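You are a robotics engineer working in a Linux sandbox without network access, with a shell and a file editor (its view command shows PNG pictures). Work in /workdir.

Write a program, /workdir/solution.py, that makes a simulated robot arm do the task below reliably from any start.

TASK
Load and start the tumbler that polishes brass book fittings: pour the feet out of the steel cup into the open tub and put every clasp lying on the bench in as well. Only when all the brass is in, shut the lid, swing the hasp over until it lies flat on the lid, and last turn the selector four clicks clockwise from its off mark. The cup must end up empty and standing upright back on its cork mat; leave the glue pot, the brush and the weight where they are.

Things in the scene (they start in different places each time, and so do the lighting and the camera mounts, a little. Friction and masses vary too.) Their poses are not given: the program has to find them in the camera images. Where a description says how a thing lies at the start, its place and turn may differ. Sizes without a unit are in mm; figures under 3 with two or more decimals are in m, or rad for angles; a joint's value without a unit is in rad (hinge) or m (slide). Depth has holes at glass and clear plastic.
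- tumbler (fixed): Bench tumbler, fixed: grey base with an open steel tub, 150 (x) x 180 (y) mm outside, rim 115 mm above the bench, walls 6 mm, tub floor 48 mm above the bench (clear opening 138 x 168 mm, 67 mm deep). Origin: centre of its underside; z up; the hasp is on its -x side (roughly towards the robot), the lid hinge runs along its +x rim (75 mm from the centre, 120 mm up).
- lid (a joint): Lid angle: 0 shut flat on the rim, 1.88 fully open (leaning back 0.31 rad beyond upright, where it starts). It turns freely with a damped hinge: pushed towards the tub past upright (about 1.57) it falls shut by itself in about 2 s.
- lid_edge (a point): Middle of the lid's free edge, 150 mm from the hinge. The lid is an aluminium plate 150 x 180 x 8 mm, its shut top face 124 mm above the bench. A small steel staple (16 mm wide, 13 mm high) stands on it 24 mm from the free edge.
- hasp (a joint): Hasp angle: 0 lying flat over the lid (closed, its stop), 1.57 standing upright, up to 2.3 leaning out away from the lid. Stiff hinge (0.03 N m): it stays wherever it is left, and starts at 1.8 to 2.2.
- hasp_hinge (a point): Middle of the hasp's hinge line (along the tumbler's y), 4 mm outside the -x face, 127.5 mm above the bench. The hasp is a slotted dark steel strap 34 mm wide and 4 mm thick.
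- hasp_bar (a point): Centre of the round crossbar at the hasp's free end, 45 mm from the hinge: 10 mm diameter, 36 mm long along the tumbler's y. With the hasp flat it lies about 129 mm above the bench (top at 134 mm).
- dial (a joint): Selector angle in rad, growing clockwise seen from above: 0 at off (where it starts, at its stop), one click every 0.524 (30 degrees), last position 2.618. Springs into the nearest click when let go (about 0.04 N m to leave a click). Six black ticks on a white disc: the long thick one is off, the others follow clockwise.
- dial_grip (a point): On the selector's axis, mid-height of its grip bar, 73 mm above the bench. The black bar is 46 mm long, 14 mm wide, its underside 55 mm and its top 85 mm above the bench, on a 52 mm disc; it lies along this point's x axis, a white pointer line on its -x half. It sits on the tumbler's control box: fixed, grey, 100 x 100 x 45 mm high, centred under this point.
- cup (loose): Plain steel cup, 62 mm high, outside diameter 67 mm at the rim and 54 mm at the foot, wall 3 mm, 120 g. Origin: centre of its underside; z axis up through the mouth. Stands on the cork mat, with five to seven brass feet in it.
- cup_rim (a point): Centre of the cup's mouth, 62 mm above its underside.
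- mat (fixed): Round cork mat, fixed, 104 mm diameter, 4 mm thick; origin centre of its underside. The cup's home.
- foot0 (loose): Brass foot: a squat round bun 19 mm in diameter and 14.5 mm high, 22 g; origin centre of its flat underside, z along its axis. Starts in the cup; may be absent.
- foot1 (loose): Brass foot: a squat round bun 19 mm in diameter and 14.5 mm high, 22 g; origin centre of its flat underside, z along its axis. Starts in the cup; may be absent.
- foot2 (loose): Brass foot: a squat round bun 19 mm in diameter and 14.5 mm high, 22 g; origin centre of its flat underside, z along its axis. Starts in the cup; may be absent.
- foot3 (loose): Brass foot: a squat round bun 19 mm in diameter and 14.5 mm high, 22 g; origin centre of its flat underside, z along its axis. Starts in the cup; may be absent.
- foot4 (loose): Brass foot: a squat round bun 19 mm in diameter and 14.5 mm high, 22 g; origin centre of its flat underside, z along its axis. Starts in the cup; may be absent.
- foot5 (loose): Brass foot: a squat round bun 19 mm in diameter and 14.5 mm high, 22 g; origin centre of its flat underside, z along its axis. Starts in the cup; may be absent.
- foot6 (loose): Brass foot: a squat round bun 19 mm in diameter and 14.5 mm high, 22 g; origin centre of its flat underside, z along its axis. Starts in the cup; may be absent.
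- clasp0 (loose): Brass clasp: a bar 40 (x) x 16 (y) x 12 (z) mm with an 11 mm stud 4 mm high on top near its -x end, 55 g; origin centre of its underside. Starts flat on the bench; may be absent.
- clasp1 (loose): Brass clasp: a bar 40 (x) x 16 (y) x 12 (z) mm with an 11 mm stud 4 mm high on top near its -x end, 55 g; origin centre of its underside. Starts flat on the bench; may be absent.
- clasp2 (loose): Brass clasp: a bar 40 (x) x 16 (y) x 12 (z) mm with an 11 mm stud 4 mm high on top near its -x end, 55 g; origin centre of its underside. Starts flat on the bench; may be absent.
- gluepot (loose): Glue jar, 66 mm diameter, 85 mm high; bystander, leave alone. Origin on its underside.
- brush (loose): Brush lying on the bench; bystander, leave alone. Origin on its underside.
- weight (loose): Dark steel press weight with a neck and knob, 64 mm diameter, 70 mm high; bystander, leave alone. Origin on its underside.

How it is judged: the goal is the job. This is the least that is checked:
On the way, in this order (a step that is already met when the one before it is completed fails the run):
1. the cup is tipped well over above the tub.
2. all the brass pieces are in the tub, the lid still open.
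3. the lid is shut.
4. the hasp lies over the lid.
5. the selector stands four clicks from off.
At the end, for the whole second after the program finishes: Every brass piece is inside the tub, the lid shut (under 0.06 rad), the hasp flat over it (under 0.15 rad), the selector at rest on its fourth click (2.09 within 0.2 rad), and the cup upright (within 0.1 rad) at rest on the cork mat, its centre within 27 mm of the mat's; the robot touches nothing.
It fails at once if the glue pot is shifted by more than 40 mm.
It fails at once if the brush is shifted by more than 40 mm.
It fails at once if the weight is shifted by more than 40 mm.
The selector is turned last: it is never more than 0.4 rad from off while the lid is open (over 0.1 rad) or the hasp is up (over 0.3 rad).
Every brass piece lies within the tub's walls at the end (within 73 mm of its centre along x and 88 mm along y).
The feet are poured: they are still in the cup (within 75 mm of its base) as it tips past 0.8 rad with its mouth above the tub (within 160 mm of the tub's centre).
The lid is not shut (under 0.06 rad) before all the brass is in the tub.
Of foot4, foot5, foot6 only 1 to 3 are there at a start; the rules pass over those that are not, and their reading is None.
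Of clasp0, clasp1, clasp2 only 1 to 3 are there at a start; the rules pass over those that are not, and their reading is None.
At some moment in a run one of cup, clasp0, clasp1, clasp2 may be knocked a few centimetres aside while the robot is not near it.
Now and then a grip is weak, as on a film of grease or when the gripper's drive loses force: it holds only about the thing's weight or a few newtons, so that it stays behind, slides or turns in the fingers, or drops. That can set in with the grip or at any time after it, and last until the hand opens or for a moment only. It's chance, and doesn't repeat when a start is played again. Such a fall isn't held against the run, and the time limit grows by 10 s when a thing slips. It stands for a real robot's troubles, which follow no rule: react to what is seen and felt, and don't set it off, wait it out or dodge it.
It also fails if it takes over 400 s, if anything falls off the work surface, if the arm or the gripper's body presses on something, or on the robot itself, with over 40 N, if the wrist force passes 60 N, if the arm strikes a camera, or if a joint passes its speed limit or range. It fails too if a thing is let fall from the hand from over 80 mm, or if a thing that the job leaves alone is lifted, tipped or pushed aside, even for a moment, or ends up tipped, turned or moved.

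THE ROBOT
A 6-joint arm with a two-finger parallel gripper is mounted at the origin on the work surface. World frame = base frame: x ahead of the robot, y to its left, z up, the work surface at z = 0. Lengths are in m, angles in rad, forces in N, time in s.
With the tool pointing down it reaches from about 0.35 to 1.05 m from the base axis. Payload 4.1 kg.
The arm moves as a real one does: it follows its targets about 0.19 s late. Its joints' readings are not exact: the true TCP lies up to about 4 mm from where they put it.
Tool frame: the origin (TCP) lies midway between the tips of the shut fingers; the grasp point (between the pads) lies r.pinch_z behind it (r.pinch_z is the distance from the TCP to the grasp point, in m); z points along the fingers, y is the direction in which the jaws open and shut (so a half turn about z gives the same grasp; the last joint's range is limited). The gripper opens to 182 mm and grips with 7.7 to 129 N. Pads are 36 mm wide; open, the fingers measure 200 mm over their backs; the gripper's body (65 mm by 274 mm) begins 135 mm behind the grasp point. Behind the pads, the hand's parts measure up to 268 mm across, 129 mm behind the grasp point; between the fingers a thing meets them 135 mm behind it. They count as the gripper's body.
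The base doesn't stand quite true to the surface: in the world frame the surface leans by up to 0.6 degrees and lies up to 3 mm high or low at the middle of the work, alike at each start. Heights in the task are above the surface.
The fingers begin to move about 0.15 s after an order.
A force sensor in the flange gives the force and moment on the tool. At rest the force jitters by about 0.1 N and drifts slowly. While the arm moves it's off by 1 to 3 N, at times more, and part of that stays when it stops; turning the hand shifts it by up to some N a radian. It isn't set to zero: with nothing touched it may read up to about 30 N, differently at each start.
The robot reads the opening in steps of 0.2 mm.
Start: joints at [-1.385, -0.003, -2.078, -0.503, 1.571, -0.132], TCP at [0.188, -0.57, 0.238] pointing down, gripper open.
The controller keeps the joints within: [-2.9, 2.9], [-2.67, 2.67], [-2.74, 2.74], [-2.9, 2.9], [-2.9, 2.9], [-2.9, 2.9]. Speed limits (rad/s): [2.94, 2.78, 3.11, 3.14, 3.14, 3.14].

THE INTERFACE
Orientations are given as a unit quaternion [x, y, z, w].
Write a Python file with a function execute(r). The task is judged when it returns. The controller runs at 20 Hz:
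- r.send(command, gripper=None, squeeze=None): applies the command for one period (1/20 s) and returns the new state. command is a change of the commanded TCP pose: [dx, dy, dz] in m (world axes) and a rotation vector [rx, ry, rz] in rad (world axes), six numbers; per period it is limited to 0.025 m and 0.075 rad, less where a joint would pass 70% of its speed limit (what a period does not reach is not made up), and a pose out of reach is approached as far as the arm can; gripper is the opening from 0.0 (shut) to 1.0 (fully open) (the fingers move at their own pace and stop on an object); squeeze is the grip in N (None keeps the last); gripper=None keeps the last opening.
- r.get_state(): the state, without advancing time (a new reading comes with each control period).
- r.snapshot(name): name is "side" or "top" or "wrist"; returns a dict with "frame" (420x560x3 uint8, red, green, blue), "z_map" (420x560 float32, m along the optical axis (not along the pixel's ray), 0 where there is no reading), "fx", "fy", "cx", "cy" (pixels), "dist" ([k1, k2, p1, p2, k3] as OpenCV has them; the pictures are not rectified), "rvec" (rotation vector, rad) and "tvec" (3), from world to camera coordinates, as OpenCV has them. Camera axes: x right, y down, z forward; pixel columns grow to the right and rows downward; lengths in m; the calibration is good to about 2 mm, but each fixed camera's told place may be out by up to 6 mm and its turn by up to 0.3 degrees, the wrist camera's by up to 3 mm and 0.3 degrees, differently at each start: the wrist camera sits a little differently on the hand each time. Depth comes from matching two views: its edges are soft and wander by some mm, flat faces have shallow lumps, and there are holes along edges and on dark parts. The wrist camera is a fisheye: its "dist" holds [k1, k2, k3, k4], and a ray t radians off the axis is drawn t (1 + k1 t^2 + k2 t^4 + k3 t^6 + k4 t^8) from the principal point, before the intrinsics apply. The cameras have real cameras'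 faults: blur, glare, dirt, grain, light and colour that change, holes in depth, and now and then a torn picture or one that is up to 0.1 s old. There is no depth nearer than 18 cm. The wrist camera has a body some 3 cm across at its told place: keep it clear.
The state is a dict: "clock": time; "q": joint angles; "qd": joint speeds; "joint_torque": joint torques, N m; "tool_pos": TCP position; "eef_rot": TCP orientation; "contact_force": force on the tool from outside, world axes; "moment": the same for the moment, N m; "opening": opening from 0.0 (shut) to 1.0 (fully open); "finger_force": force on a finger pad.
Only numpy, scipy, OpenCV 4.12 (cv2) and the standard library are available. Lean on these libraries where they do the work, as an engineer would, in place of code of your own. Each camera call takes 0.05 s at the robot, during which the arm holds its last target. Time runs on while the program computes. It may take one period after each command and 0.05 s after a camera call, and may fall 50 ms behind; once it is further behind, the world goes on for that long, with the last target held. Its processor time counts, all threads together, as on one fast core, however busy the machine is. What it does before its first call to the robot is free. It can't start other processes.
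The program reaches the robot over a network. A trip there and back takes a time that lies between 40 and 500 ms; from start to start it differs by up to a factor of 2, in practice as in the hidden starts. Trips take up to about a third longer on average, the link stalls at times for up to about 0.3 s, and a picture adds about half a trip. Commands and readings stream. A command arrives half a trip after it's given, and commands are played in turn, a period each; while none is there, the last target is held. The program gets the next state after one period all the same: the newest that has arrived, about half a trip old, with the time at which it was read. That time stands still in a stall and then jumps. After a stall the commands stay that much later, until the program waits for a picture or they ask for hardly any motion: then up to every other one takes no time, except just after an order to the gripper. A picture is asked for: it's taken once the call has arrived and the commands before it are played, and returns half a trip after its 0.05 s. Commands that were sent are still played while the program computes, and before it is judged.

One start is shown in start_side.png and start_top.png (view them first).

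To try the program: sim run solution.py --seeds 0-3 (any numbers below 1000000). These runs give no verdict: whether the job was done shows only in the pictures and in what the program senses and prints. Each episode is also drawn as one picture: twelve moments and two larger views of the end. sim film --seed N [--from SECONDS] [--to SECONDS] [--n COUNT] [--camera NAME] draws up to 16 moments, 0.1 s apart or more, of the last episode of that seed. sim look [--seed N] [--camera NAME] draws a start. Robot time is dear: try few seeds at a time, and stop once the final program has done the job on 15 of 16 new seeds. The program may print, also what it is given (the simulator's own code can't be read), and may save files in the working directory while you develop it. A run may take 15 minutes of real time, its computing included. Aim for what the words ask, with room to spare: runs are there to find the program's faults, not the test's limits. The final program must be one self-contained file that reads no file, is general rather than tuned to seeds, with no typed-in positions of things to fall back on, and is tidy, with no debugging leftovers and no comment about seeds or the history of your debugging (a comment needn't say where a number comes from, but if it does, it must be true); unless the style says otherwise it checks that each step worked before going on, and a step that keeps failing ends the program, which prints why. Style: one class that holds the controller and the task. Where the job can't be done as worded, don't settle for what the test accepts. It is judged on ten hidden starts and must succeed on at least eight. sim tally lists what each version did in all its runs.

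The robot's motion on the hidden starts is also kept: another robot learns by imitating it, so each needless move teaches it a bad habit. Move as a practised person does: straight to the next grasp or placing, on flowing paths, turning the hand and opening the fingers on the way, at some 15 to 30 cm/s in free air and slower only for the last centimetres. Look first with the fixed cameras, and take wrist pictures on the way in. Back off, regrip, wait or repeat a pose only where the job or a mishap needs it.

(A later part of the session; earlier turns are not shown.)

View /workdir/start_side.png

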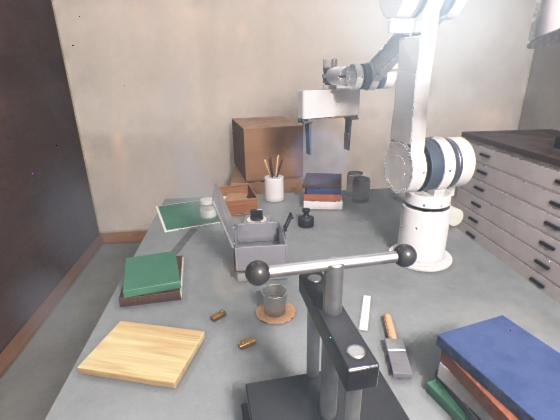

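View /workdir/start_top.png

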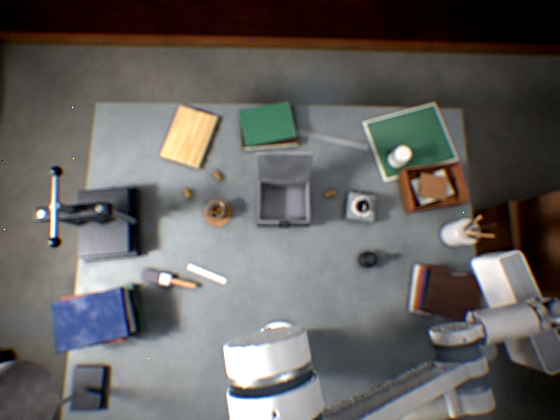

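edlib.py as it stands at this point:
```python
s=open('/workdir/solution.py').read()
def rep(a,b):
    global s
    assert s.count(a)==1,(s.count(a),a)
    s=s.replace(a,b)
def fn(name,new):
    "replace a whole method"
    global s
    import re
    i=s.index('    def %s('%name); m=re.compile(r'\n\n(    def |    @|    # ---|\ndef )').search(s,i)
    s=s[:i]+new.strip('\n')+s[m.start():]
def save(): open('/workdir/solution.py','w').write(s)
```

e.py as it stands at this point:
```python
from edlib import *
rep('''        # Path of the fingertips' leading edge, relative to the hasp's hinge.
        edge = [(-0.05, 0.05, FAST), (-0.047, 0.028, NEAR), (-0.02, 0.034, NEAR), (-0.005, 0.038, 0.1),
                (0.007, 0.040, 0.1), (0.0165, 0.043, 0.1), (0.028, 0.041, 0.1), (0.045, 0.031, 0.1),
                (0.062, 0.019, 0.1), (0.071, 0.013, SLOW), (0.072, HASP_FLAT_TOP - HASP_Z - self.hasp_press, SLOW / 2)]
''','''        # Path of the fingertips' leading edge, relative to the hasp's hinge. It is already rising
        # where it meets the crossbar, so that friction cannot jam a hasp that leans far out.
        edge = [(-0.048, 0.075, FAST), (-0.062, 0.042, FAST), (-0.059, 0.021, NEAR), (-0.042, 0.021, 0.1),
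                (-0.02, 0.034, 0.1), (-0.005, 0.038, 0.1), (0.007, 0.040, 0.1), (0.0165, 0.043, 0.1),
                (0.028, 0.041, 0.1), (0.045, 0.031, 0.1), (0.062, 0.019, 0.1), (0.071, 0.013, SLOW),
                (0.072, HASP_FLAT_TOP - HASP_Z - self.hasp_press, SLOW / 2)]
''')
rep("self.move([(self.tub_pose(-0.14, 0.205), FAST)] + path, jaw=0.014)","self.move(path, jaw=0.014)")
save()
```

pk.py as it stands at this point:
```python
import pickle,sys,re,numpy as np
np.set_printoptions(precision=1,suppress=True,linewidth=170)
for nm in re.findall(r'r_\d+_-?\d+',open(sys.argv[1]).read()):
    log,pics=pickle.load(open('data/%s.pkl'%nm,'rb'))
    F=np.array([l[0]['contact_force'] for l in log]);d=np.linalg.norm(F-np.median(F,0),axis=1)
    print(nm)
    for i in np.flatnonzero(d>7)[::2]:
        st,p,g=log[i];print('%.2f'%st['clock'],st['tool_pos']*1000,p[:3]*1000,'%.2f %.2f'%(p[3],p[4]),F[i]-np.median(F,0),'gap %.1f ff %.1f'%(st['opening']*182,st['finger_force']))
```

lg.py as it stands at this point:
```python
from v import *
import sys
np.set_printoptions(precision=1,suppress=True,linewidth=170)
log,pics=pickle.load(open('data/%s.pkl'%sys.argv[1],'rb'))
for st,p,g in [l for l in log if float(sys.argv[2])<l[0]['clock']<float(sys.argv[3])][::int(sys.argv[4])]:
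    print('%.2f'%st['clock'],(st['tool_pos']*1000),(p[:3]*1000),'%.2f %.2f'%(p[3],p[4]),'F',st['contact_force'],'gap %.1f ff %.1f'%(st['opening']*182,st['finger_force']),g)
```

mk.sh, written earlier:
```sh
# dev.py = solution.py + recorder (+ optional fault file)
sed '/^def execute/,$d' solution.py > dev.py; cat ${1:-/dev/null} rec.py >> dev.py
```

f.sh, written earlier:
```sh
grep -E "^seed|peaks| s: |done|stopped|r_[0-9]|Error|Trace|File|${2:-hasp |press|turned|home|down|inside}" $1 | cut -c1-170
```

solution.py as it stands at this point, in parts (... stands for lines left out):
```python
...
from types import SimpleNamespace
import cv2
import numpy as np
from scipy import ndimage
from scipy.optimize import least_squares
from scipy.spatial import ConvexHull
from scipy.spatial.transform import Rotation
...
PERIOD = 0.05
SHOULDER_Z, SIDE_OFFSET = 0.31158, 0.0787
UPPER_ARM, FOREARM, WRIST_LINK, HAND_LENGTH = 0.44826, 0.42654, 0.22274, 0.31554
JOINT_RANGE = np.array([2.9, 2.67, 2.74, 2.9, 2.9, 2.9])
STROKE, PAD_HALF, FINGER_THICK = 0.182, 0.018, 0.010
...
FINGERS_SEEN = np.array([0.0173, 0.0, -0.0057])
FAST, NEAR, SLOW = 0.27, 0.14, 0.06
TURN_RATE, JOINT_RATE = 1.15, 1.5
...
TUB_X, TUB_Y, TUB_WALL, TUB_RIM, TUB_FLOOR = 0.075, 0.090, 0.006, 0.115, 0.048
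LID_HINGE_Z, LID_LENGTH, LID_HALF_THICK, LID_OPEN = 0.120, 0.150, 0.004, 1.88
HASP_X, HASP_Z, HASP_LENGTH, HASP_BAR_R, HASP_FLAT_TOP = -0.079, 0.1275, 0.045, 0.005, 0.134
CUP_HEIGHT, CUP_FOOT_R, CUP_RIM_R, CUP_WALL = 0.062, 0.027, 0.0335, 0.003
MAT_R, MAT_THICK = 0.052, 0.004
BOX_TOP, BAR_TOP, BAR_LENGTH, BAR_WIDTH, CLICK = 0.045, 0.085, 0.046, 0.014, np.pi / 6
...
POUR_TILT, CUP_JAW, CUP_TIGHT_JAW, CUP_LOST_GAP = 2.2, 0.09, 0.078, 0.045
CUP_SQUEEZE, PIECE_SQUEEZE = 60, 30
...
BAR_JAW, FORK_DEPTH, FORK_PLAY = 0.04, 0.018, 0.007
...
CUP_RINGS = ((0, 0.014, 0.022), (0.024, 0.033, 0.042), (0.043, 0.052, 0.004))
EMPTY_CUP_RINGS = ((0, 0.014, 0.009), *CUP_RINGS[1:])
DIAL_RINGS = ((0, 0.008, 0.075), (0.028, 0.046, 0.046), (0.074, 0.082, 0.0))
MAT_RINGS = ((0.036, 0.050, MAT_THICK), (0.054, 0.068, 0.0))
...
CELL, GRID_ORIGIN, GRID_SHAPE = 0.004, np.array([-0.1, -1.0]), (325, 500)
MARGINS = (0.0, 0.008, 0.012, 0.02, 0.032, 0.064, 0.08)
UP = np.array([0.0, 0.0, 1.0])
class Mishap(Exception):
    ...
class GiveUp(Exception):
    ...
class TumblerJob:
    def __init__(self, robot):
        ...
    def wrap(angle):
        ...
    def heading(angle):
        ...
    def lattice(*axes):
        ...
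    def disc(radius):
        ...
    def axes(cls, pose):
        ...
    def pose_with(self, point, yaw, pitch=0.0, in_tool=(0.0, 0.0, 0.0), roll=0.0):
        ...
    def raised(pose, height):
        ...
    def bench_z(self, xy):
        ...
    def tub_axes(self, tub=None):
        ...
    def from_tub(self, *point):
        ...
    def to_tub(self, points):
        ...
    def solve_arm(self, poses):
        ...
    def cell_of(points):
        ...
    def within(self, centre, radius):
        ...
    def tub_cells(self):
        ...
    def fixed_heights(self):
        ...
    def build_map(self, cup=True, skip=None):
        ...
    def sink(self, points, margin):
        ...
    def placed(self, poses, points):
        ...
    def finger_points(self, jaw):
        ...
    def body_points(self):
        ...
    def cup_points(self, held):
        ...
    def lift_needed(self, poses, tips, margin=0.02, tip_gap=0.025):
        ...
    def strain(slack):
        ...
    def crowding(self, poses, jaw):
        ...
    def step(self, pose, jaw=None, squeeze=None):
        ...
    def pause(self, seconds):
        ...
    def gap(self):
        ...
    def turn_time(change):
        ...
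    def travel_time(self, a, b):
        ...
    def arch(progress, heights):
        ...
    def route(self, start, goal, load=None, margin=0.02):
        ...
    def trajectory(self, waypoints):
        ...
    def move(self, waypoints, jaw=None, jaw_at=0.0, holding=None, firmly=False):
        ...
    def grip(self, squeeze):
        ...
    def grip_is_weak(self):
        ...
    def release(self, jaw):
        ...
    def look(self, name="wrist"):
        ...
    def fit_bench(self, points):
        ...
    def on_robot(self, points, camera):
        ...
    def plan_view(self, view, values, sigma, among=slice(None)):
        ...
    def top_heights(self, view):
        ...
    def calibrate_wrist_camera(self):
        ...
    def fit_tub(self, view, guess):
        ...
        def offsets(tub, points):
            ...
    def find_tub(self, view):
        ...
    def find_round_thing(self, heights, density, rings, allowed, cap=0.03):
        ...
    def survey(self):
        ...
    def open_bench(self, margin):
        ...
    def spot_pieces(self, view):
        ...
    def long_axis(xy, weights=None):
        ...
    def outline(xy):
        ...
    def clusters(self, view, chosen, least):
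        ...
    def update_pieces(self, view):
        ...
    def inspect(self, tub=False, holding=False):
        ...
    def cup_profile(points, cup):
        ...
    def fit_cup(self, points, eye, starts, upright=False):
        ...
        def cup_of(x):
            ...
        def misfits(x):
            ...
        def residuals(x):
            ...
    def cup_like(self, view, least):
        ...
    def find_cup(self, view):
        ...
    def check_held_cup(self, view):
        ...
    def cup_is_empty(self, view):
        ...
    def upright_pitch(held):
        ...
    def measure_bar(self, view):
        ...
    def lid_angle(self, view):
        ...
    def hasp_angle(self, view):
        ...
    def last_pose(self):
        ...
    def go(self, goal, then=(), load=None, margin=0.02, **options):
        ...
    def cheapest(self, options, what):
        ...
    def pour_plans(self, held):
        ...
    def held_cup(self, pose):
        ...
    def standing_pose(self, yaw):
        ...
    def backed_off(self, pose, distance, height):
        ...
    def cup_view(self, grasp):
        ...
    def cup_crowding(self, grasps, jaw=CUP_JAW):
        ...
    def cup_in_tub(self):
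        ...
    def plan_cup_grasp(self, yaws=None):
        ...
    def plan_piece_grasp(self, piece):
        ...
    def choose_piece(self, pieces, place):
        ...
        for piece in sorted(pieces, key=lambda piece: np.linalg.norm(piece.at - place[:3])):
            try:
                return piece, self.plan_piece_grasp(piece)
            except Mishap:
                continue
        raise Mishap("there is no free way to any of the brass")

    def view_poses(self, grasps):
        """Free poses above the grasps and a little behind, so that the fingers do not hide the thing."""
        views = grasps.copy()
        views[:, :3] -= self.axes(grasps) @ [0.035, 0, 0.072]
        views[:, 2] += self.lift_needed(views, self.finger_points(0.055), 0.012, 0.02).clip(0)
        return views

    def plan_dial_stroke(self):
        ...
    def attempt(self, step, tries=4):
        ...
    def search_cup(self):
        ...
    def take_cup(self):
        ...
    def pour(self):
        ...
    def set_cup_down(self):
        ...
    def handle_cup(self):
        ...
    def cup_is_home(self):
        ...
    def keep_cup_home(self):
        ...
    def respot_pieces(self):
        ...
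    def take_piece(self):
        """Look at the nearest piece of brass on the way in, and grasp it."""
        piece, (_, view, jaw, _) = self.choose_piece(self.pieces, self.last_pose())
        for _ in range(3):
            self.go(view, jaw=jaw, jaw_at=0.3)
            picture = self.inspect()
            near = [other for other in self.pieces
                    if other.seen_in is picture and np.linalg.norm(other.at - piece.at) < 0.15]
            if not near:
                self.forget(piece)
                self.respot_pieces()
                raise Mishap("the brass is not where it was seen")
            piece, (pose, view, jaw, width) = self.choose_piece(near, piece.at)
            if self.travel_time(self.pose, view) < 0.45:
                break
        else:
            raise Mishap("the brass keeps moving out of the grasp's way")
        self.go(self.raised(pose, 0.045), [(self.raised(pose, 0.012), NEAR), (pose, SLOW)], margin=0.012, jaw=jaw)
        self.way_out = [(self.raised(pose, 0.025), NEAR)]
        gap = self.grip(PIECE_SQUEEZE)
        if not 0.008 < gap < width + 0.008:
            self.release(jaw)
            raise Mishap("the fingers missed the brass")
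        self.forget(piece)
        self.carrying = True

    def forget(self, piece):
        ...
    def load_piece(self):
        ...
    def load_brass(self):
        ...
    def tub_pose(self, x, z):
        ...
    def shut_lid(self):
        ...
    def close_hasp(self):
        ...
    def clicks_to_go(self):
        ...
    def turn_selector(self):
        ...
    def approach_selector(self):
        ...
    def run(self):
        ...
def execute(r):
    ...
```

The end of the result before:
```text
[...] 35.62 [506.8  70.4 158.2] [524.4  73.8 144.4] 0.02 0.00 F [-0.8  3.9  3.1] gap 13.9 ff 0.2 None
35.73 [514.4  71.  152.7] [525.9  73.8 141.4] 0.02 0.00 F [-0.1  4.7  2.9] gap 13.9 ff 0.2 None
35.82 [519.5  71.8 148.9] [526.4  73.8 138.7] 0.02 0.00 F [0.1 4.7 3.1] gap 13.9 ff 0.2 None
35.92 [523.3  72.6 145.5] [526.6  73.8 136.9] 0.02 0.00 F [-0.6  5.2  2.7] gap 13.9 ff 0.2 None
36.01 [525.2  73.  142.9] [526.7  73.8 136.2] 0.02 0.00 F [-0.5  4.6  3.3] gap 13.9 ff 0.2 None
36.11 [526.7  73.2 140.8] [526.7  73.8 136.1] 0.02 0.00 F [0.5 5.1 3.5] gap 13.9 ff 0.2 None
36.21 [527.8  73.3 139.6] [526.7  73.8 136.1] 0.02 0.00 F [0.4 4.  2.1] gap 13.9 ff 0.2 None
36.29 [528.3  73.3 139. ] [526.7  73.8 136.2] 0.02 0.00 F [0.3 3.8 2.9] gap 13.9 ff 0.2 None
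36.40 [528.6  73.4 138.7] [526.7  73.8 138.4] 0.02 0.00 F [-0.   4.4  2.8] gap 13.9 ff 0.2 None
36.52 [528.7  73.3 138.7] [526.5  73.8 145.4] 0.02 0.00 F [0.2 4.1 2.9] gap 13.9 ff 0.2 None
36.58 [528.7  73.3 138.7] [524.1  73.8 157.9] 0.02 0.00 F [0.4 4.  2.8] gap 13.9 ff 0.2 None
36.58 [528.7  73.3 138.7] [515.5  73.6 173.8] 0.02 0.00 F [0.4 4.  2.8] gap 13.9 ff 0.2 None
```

```bash
cd /workdir && python3 - <<'EOF'
import pickle,numpy as np
np.set_printoptions(precision=1,suppress=True,linewidth=170)
log,pics=pickle.load(open('data/r_598_-87.pkl','rb'))
tub=pics[-3][3]['tub'];print(tub*1000)
c,s=np.cos(tub[3]),np.sin(tub[3]);R=np.array([[c,-s,0],[s,c,0],[0,0,1]])
from scipy.spatial.transform import Rotation as Ro
for st,p,g in log:
    if 25<st['clock']<29:
        a=Ro.from_quat(st['eef_rot']).as_matrix()
        print('%.2f'%st['clock'],(st['tool_pos']-tub[:3])@R*1000,'%.2f'%(np.arctan2(a[1,0],a[0,0])-tub[3]),(p[:3]-tub[:3])@R*1000,'%.2f'%(p[3]-tub[3]),st['contact_force'],'%.1f'%(st['opening']*182))
EOF
cat clr.py
```

```text
[597.5 -87.3   3.2 274.8]
25.04 [-142.  -138.    72.7] 0.87 [-141.9 -138.2   70.6] 0.87 [ 6.7 -5.1 -1. ] 61.9
25.11 [-141.8 -138.2   72.5] 0.87 [-141.7 -138.    70.5] 0.87 [ 7.  -5.1 -0.8] 61.9
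25.18 [-141.8 -138.2   72.1] 0.87 [-140.8 -137.4   70. ] 0.87 [ 6.8 -4.6 -1.2] 61.9
25.21 [-141.8 -138.2   72. ] 0.87 [-138.7 -135.8   68.8] 0.86 [ 7.1 -4.9 -1.2] 61.9
25.27 [-141.8 -138.3   71.7] 0.87 [-134.7 -132.8   66.6] 0.85 [ 7.1 -5.  -1.5] 61.9
25.30 [-141.8 -138.3   71.6] 0.87 [-128.8 -128.5   63.4] 0.84 [ 7.  -5.2 -1.3] 61.9
25.38 [-141.7 -138.4   71.4] 0.87 [-121.5 -123.1   59. ] 0.81 [ 6.5 -5.1 -1.1] 61.7
25.42 [-141.6 -138.5   71.3] 0.87 [-113.7 -117.4   53.9] 0.79 [ 6.4 -4.8 -0.9] 61.4
25.47 [-141.3 -138.8   70.8] 0.87 [-106.8 -112.2   48.1] 0.77 [ 7.2 -5.2 -1.3] 61.2
25.52 [-140.4 -139.1   69.7] 0.85 [-101.5 -108.4   41.9] 0.76 [ 5.9 -6.9 -0.6] 61.2
25.56 [-138.7 -138.4   68.7] 0.84 [ -98.2 -105.9   35.5] 0.75 [ 5.5 -8.7 -0.1] 61.2
25.62 [-132.8 -134.8   65.3] 0.82 [ -96.4 -104.6   29. ] 0.74 [ 6.6 -6.2 -0.5] 61.2
25.66 [-128.9 -132.3   63. ] 0.81 [ -95.8 -104.1   22.8] 0.74 [ 7.7 -7.6 -0.9] 61.2
25.71 [-122.5 -127.8   58.7] 0.79 [ -95.7 -104.    17.1] 0.74 [ 7.7 -6.4 -0.9] 61.2
25.77 [-115.4 -122.3   52.7] 0.78 [ -95.7 -104.    12.3] 0.74 [ 9.  -5.6 -1.6] 61.2
25.81 [-111.2 -118.9   48.3] 0.77 [ -95.7 -104.     8.3] 0.74 [ 8.1 -5.4 -1.5] 61.2
25.88 [-105.7 -114.8   41.2] 0.75 [ -95.7 -104.     5.3] 0.74 [ 8.5 -6.2 -1.5] 61.2
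25.93 [-102.8 -112.8   35.6] 0.75 [ -95.7 -104.     3.1] 0.74 [ 8.5 -6.4 -1.4] 61.2
25.98 [-101.  -111.4   29.7] 0.74 [ -95.7 -104.     1.6] 0.74 [ 7.6 -5.4 -0.7] 61.2
26.02 [ -99.9 -110.7   25. ] 0.74 [ -95.7 -104.     0.8] 0.74 [ 7.9 -5.6 -1.1] 61.2
26.07 [ -99.1 -110.3   18.7] 0.74 [ -95.7 -104.     0.4] 0.74 [ 6.2 -4.9 -0.7] 61.2
26.12 [ -98.4 -109.9   14.1] 0.73 [ -95.7 -104.     0.2] 0.74 [ 6.5 -6.  -1.3] 61.2
26.17 [ -97.9 -109.5   10.8] 0.73 [ -95.7 -104.     0.2] 0.74 [ 7.5 -6.3 -1.6] 61.2
26.23 [ -97.1 -108.7    7.3] 0.73 [ -95.7 -104.     0.2] 0.74 [ 6.8 -5.8 -1.8] 61.2
26.27 [ -96.5 -108.2    5.5] 0.74 [ -95.7 -104.     0.2] 0.74 [ 6.8 -6.4 -1.8] 61.2
26.32 [ -95.8 -107.7    4.1] 0.74 [ -95.7 -104.     0.2] 0.74 [ 7.4 -5.8 -1.2] 61.2
26.36 [ -95.3 -107.4    3.4] 0.74 [ -95.7 -104.     0.2] 0.74 [ 8.3 -6.1 -0.8] 61.2
26.42 [ -94.7 -107.1    3. ] 0.74 [ -95.7 -104.     0.2] 0.74 [ 8.1 -6.1 -0.7] 61.2
26.48 [ -94.2 -106.9    3. ] 0.74 [ -95.7 -104.     0.2] 0.74 [ 8.1 -6.4 -0.2] 61.2
26.51 [ -94.  -106.8    3. ] 0.74 [ -95.7 -104.     0.2] 0.74 [ 8.  -6.6 -0.1] 59.5
26.57 [ -93.8 -106.6    3. ] 0.74 [ -95.7 -104.     0.2] 0.74 [ 6.7 -6.2  0.6] 47.5
26.62 [ -93.7 -106.6    3. ] 0.74 [ -95.7 -104.     0.2] 0.74 [ 7.9 -6.5  0.4] 39.5
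26.67 [ -93.6 -106.6    3. ] 0.74 [ -95.7 -104.     0.2] 0.74 [ 7.6 -6.4  1.4] 39.5
26.72 [ -93.5 -106.6    3. ] 0.74 [ -95.7 -104.     0.2] 0.74 [ 7.4 -6.1  2.9] 39.5
26.75 [ -93.5 -106.6    3. ] 0.74 [ -95.7 -104.     0.2] 0.74 [ 7.1 -5.9  3.9] 39.5
26.82 [ -93.5 -106.5    3. ] 0.74 [ -95.7 -104.     0.4] 0.74 [ 8.6 -7.2  6.6] 39.5
26.86 [ -93.5 -106.5    3. ] 0.74 [ -95.7 -104.     1. ] 0.74 [ 8.9 -6.8  7.9] 39.5
26.92 [ -93.6 -106.4    3. ] 0.74 [ -95.7 -104.     2.5] 0.74 [ 8.7 -7.   8.6] 39.5
26.92 [ -93.6 -106.4    3. ] 0.74 [ -95.7 -104.     5.4] 0.74 [ 8.7 -7.   8.6] 39.5
26.92 [ -93.6 -106.4    3. ] 0.74 [ -95.7 -104.     9.9] 0.74 [ 8.7 -7.   8.6] 39.5
27.06 [ -93.6 -106.4    3. ] 0.74 [ -95.6 -104.    16.3] 0.74 [ 9.  -6.6  8.3] 39.5
27.12 [ -93.6 -106.4    3. ] 0.74 [ -95.5 -103.9   24.6] 0.74 [ 9.  -6.5  8.3] 39.5
27.18 [ -93.6 -106.4    3. ] 0.74 [ -95.4 -103.8   34.6] 0.74 [ 8.9 -6.8  8.5] 39.5
27.22 [ -93.6 -106.4    3. ] 0.74 [ -95.3 -103.7   46. ] 0.74 [ 9.1 -7.   8.4] 39.5
27.24 [ -93.6 -106.4    3. ] 0.74 [ -95.  -103.5   58.4] 0.74 [ 8.4 -6.3  2.4] 39.5
27.32 [ -94.8 -105.2    4. ] 0.74 [ -94.8 -103.3   71.6] 0.74 [ 8.2 -5.8 -3.1] 39.5
27.36 [ -95.5 -104.5    5.5] 0.74 [ -94.6 -103.1   85. ] 0.74 [ 7.6 -5.7 -3.5] 39.5
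27.39 [ -96.  -104.     8.2] 0.74 [ -94.2 -102.7   98.4] 0.74 [ 7.8 -5.  -3.5] 39.5
27.47 [ -96.8 -103.1   17.6] 0.74 [ -93.5 -102.1  111.7] 0.73 [ 8.8 -6.4 -3.4] 39.5
27.52 [ -97.7 -102.2   25.5] 0.74 [ -92.1 -100.9  124.8] 0.73 [ 8.2 -4.3 -3.2] 39.5
27.57 [ -99.4 -100.5   35.9] 0.74 [-89.7 -98.8 137.4] 0.72 [ 8.6 -6.7 -2.9] 39.5
27.62 [-100.6  -99.    46. ] 0.74 [-86.4 -95.8 149.6] 0.71 [ 6.9 -4.6 -4.5] 39.5
27.68 [-100.6  -98.3   57.8] 0.74 [-82.  -92.  161.4] 0.70 [ 6.7 -4.4 -3. ] 39.5
27.70 [-100.3  -98.2   64.1] 0.74 [-76.8 -87.3 172.3] 0.68 [ 7.  -3.9 -3.4] 39.5
27.77 [-98.9 -98.4  84.2] 0.73 [-70.7 -82.  182. ] 0.66 [ 6.4 -5.7 -1.8] 39.5
27.81 [-98.2 -98.3  93.1] 0.73 [-63.8 -75.9 189.8] 0.64 [ 5.7 -7.8 -2.6] 39.5
27.87 [-97.5 -98.2 108.4] 0.73 [-56.  -69.  195.4] 0.62 [  1.7 -19.9  -5.3] 39.5
27.92 [-95.9 -97.1 121.1] 0.72 [-47.4 -61.4 198.7] 0.59 [11.8 -3.6 -2.5] 39.5
27.97 [-92.7 -95.  133.7] 0.71 [-38.7 -53.7 199.3] 0.56 [ 9.  -4.7 -0.9] 39.5
28.02 [-88.7 -92.1 145.9] 0.70 [-30.6 -46.6 197.1] 0.54 [ 7.7 -5.8 -1.3] 39.5
28.07 [-83.  -87.8 159.2] 0.68 [-23.8 -40.6 192.1] 0.52 [ 7.  -5.3 -0.7] 39.5
28.12 [-78.3 -84.1 167.9] 0.67 [-18.7 -36.1 184.4] 0.50 [ 7.2 -5.5 -1.3] 39.5
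28.18 [-70.6 -78.1 178.3] 0.64 [-15.3 -33.  174.7] 0.49 [ 5.4 -6.4 -0.3] 39.5
28.22 [-64.5 -73.1 184.3] 0.63 [-13.2 -31.2 164. ] 0.49 [ 4.8 -5.8 -0.3] 39.5
28.27 [-55.2 -65.5 190.1] 0.60 [-12.  -30.1 153.5] 0.48 [ 6.2 -7.1 -2.1] 39.5
28.32 [-46.8 -58.8 193.7] 0.58 [-11.3 -29.5 143.8] 0.48 [ 7.2 -6.5 -1.5] 39.5
28.38 [-39.1 -52.  194.6] 0.55 [-10.9 -29.2 135.4] 0.48 [ 8.1 -5.8 -0. ] 39.5
28.43 [-33.3 -44.9 191.2] 0.53 [-10.8 -29.  127.7] 0.48 [ 7.6 -4.9  0.3] 39.5
28.48 [-27.4 -39.8 186. ] 0.52 [-10.7 -29.  120.6] 0.48 [ 6.2 -5.3 -0.3] 39.5
28.52 [-21.1 -37.2 180.5] 0.51 [-10.7 -29.  113.6] 0.48 [ 7.3 -5.7  0.3] 39.5
28.57 [-16.  -35.5 173.4] 0.50 [-10.7 -29.  106.9] 0.48 [ 8.4 -5.4  1.1] 39.5
28.62 [-13.3 -33.9 164.3] 0.49 [-10.7 -29.  100.9] 0.48 [ 6.5 -5.  -0.5] 39.5
28.68 [-12.3 -32.3 154.3] 0.49 [-10.7 -29.   95.9] 0.48 [ 6.8 -5.8  0.2] 39.5
28.73 [-12.  -31.2 144.7] 0.48 [-10.7 -29.   92.1] 0.48 [ 7.9 -6.5 -1.7] 39.5
28.76 [-12.  -30.6 138.8] 0.48 [-10.7 -29.   89.8] 0.48 [ 7.8 -5.7 -2.3] 39.5
28.82 [-11.8 -30.2 129.5] 0.48 [-10.7 -29.   88.6] 0.48 [ 6.4 -6.  -2.2] 39.5
28.88 [-11.6 -30.1 121. ] 0.48 [-10.7 -29.   88.1] 0.48 [ 7.8 -7.5 -2.4] 39.5
28.93 [-11.5 -30.  114.3] 0.48 [-10.7 -29.   88. ] 0.48 [ 7.9 -6.6 -1.1] 39.5
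28.97 [-11.5 -30.  109.1] 0.48 [-10.7 -29.   88. ] 0.48 [ 8.1 -8.2 -2.1] 39.5
from t1 import *
import io,contextlib,re
from scipy.spatial import cKDTree
for sd,nm in re.findall(r'seed (\d+): .*?(r_\d+_-?\d+)',open(sys.argv[1]).read(),re.S):
    log,pics=pickle.load(open('data/%s.pkl'%nm,'rb'))
    j=S.TumblerJob(Fake({'s':pics[0][2],'top':[pics[0][1]],'side':[pics[1][1]]}))
    with contextlib.redirect_stdout(io.StringIO()):j.survey()
    m=(j.clutter>.008)&~j.within(j.dial,.078);C=np.vstack([np.c_[j.cells[m],j.clutter[m]*k+j.bench_z(j.cells[m])] for k in np.linspace(.3,1,12)]);T=cKDTree(C)
    best={}
    for st,p,g in log[::2]:
        Rm=R.from_quat(st['eef_rot']).as_matrix();j.state=st;j.adopt_measured_pose()
        for k,P,off in(('fing',j.finger_points(st['opening']*.182)@Rm.T+st['tool_pos'],0),('body',j.body_points()@Rm.T+st['tool_pos'],0),('arm',j.solve_arm(j.pose[None])[2][0],.05)):
            d,i=T.query(P,distance_upper_bound=.12);a=d.argmin()
            if d[a]-off<best.get(k,[9])[0]:best[k]=(d[a]-off,st['clock'],C[i[a]])
    print(sd,*['%s %.0fmm t=%.0f %s'%(k,v[0]*1000,v[1],v[2]) for k,v in best.items()])
```

```bash
cd /workdir && sim film --seed 102 --from 27.3 --to 28.1 --n 9 --camera wrist
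```

```text
picture: /workdir/pics/part_5_102.png
```

View /workdir/pics/part_5_102.png

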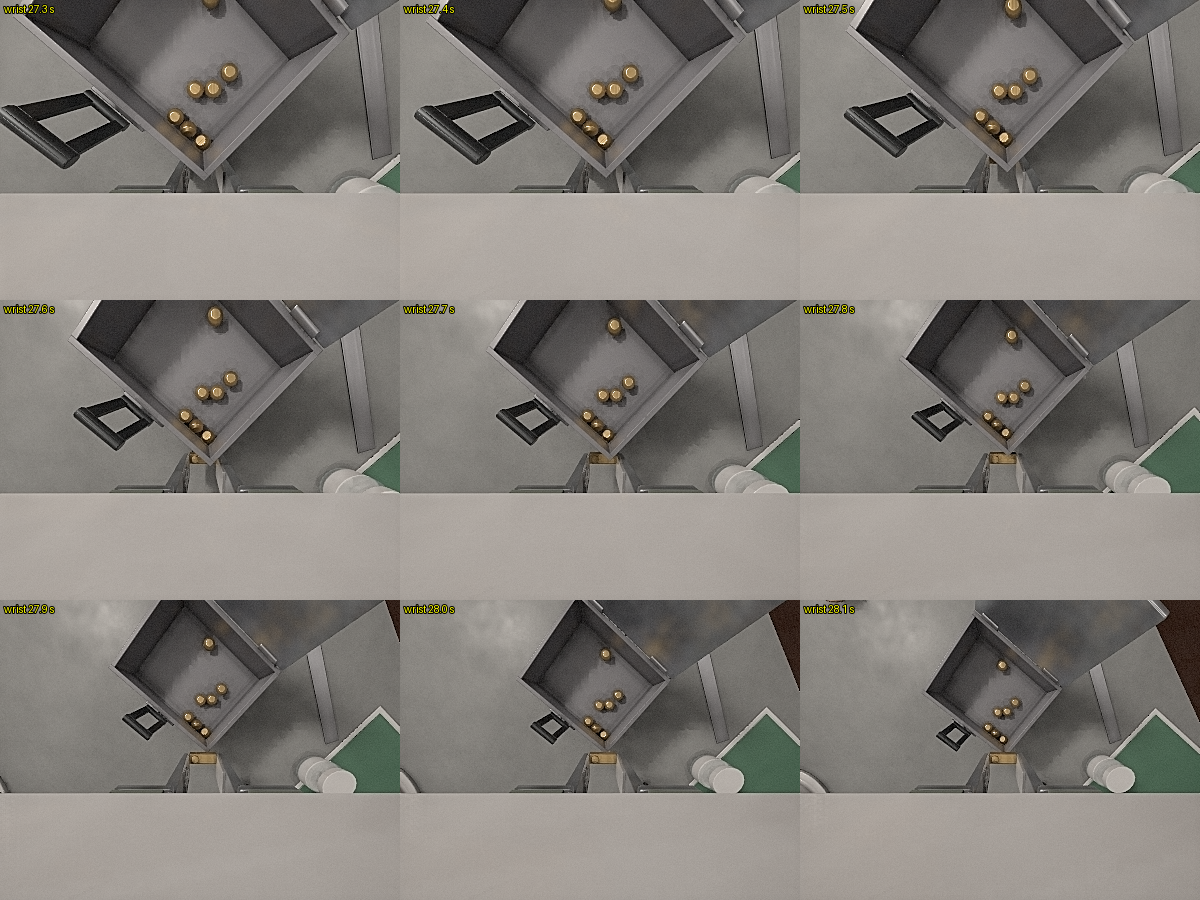

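```bash
cd /workdir && for t in 27.75 27.85; do sim film --seed 102 --from $t --to $t --n 1 --camera wrist; done; python3 - <<'EOF'
import cv2,glob,os,numpy as np
fs=sorted(glob.glob('pics/part_*_102.png'),key=os.path.getmtime)[-2:]
ims=[cv2.imread(f) for f in fs];print(ims[0].shape)
h,w=ims[0].shape[:2]
cv2.imwrite('pics/s.png',np.hstack([cv2.resize(i[int(h*.38):int(h*.66),int(w*.38):int(w*.64)],(700,565),interpolation=cv2.INTER_CUBIC) for i in ims]))
EOF
```

View /workdir/pics/s.png

```text
picture: /workdir/pics/part_6_102.png
picture: /workdir/pics/part_7_102.png
(450, 1200, 3)
```

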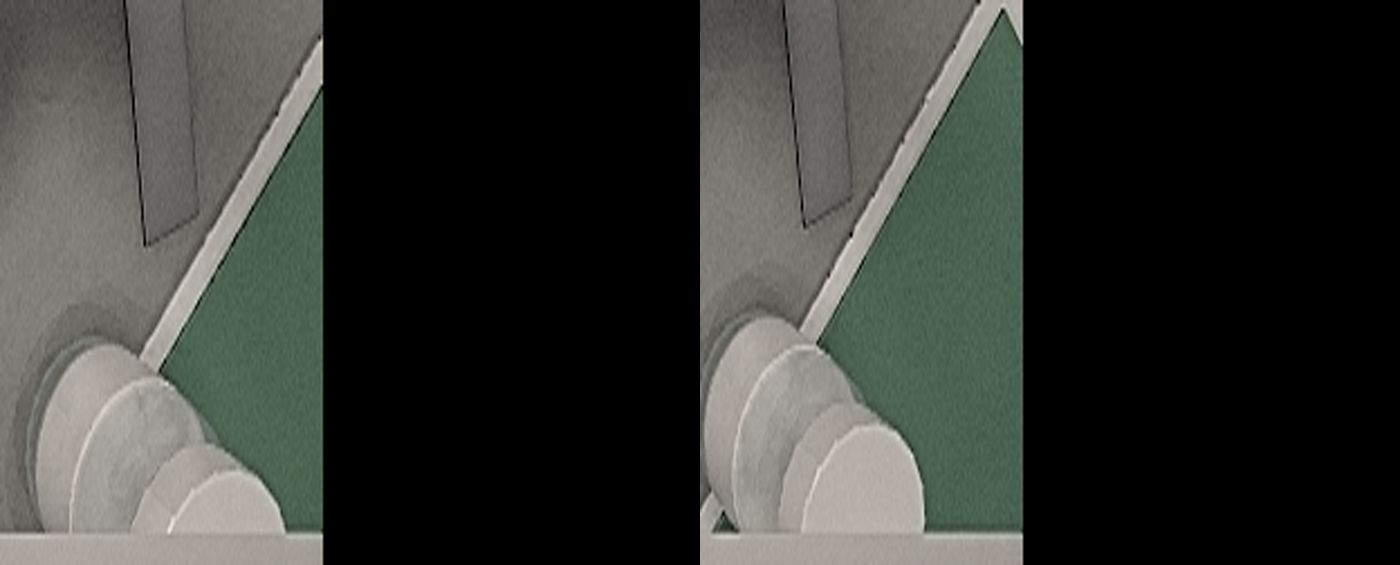

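```bash
cd /workdir && python3 - <<'EOF'
import cv2,numpy as np
ims=[cv2.imread('pics/part_%d_102.png'%k) for k in (6,7)]
cv2.imwrite('pics/s.png',np.hstack([cv2.resize(i[170:300,230:380],(750,650),interpolation=cv2.INTER_CUBIC) for i in ims]))
EOF
```

View /workdir/pics/s.png

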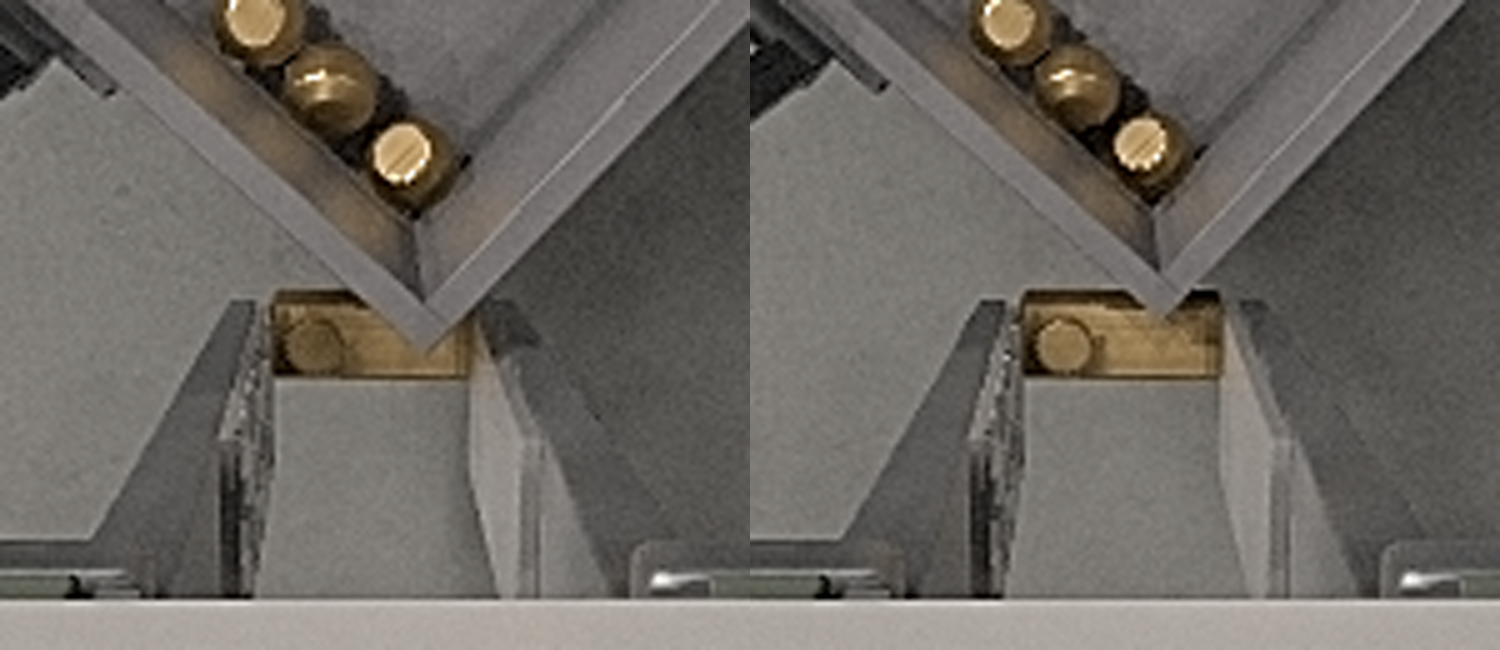

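```bash
cd /workdir && cat > e.py <<'EOF'
from edlib import *
rep('''    def view_poses(self, grasps):''','''    def lift_out(self, grasp, width):
        """Waypoints up from the bench; beside something tall they veer away from it and stay slow."""
        height = self.lift_needed(grasp[None], self.finger_points(width), 0.02, 0)[0]
        if height < 0.04:
            return [(self.raised(grasp, 0.025), NEAR)]
        poses = np.tile(self.raised(grasp, 0.035), (9, 1))
        poses[1:, :3] += 0.01 * self.heading(np.arange(8) * np.pi / 4)
        aside = poses[(self.crowding(poses, width) + self.crowding(poses, 0.0)).argmin()]
        return [(self.raised(grasp, 0.012), NEAR), (aside, NEAR), (self.raised(aside, height - 0.035), NEAR)]

    def view_poses(self, grasps):''')
rep('''        self.way_out = [(self.raised(pose, 0.025), NEAR)]
        gap = self.grip(PIECE_SQUEEZE)''','''        self.way_out = self.lift_out(pose, width)
        gap = self.grip(PIECE_SQUEEZE)''')
save()
EOF
python3 e.py; sh mk.sh && sim run dev.py --seeds 102 > o.txt 2>&1; sh f.sh o.txt; python3 pk.py o.txt; python3 lg.py $(grep -o 'r_[0-9]*_-*[0-9]*' o.txt) 26 29.5 3 | cut -c1-140
```

```text
seed 102: ran (48.49 s, 1.38 s of it while the program computed)
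  peaks (forces smoothed over 0.04 s; joint_speed as a share of its limit): {'wrist_N': 7.38, 'joint_speed': 0.47}
    done at 47.0 s: cup emptied, 1 piece(s) loaded from the bench
    r_597_-88
seed 102 drawn, picture: /workdir/pics/film_76_102.png
r_597_-88
8.31 [463.5 292.3  33.4] [464.1 291.1  32.3] 0.52 -1.05 [0.6 0.9 8.4] gap 62.9 ff 58.4
8.40 [463.5 292.3  33.4] [464.1 291.1  32.3] 0.52 -1.05 [0.9 0.5 7.9] gap 62.9 ff 58.5
8.47 [463.5 292.3  33.4] [464.1 291.1  32.5] 0.52 -1.05 [0.9 0.6 7.9] gap 62.9 ff 58.5
8.61 [463.5 292.3  33.4] [464.1 291.1  34.6] 0.52 -1.05 [0.7 0.7 8.3] gap 62.9 ff 58.5
8.69 [463.5 292.3  33.4] [464.1 290.9  41.6] 0.52 -1.05 [0.9 0.8 8.1] gap 62.9 ff 58.5
8.80 [463.5 292.3  33.4] [465.3 288.   52.9] 0.53 -1.05 [0.9 0.6 7.7] gap 62.9 ff 58.5
26.92 [ 536.3 -216.1    5.9] [ 533.5 -214.3    3.9] 1.04 0.00 [-1.4  0.1  7.3] gap 39.5 ff 30.0
27.06 [ 536.3 -216.1    5.8] [ 533.5 -214.7    8.1] 1.04 0.00 [-1.2  0.6  7.7] gap 39.5 ff 30.0
27.18 [ 536.3 -216.1    5.8] [ 533.5 -216.7   17.4] 1.04 0.00 [-1.4  0.4  7.9] gap 39.5 ff 30.0
27.24 [ 536.3 -216.1    5.8] [ 533.5 -220.1   29.9] 1.04 0.00 [-1.2  0.3  7.9] gap 39.5 ff 30.0
26.02 [ 528.7 -225.2   39.8] [ 533.5 -214.2    5.9] 1.04 0.00 F [ 8.3 -5.4 -0.7] gap 61.2 ff 0.0 None
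26.17 [ 531.8 -221.    22. ] [ 533.5 -214.2    3.3] 1.04 0.00 F [ 7.5 -6.1 -1.7] gap 61.2 ff 0.0 None
26.32 [ 533.3 -219.2   10.4] [ 533.5 -214.2    3.1] 1.04 0.00 F [ 7.6 -5.7 -1. ] gap 61.2 ff 0.0 None
26.48 [ 534.9 -217.2    6.1] [ 533.5 -214.2    3.1] 1.04 0.00 F [ 8.2 -6.2 -0.3] gap 61.2 ff 0.0 None
26.62 [ 535.9 -216.4    5.9] [ 533.5 -214.2    3.1] 1.04 0.00 F [ 8.  -6.3 -0.7] gap 57.0 ff 0.0 None
26.75 [ 536.1 -216.1    5.9] [ 533.5 -214.2    3.1] 1.04 0.00 F [ 7.5 -5.7  0.7] gap 39.5 ff 30.0 None
26.92 [ 536.3 -216.1    5.9] [ 533.5 -214.2    3.3] 1.04 0.00 F [ 6.  -5.7  6.1] gap 39.5 ff 30.0 None
27.06 [ 536.3 -216.1    5.8] [ 533.5 -214.7    8.1] 1.04 0.00 F [ 6.2 -5.3  6.5] gap 39.5 ff 30.0 None
27.22 [ 536.3 -216.1    5.8] [ 533.5 -218.3   23.4] 1.04 0.00 F [ 6.2 -5.6  6.6] gap 39.5 ff 30.0 None
27.36 [ 536.3 -216.     6. ] [ 533.5 -223.    43.3] 1.04 0.00 F [ 7.  -5.2 -2.1] gap 39.5 ff 30.0 None
27.52 [ 533.1 -214.2   12. ] [ 533.5 -224.2   64.1] 1.04 0.00 F [ 8.  -4.6 -3.2] gap 39.5 ff 30.0 None
27.68 [ 530.9 -213.    29.5] [ 533.5 -224.2   85. ] 1.04 0.00 F [ 6.8 -4.7 -2.6] gap 39.5 ff 30.0 None
27.81 [ 530.5 -213.8   46.5] [ 533.9 -223.6  107.3] 1.04 0.00 F [ 7.  -6.3 -2.5] gap 39.5 ff 30.0 None
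27.97 [ 531.  -215.1   68.6] [ 538.  -216.6  135.7] 1.02 0.00 F [ 8.8 -5.3 -1.5] gap 39.5 ff 30.0 None
28.12 [ 531.1 -215.2   89.6] [ 548.7 -198.   166.9] 0.98 0.00 F [ 7.6 -4.9 -3. ] gap 39.5 ff 30.0 None
28.27 [ 531.4 -215.2  115.2] [ 563.3 -172.9  192.6] 0.92 0.00 F [ 5.3 -7.7 -3.1] gap 39.5 ff 30.0 None
28.43 [ 538.1 -206.2  145. ] [ 579.9 -144.3  200.2] 0.85 0.00 F [ 7.3 -6.6 -1.3] gap 39.5 ff 30.0 None
28.57 [ 551.5 -186.   174.4] [ 591.2 -124.8  180.7] 0.80 0.00 F [ 6.9 -6.5 -0.3] gap 39.5 ff 30.0 None
28.73 [ 568.3 -160.2  193.2] [ 594.5 -119.   149.9] 0.78 0.00 F [ 8.3 -7.4 -1.7] gap 39.5 ff 30.0 None
28.88 [ 581.4 -135.5  191. ] [ 595.1 -118.1  125.9] 0.78 0.00 F [ 7.  -6.6 -3. ] gap 39.5 ff 30.0 None
29.02 [ 593.7 -124.8  173.1] [ 595.1 -118.1  105.7] 0.78 0.00 F [ 9.6 -6.3 -0.7] gap 39.5 ff 30.0 None
29.18 [ 594.7 -119.8  142.8] [ 595.1 -118.1   93.5] 0.78 0.00 F [ 8.2 -6.4 -1.3] gap 39.5 ff 30.0 None
29.32 [ 595.  -119.1  120.5] [ 595.1 -118.1   91.3] 0.78 0.00 F [ 7.3 -5.5 -2. ] gap 39.5 ff 30.0 0.282930113364896
29.46 [ 594.8 -118.9  104.9] [ 595.1 -118.1   91.3] 0.78 0.00 F [ 6.3 -6.4 -2.4] gap 39.5 ff 30.0 None
```

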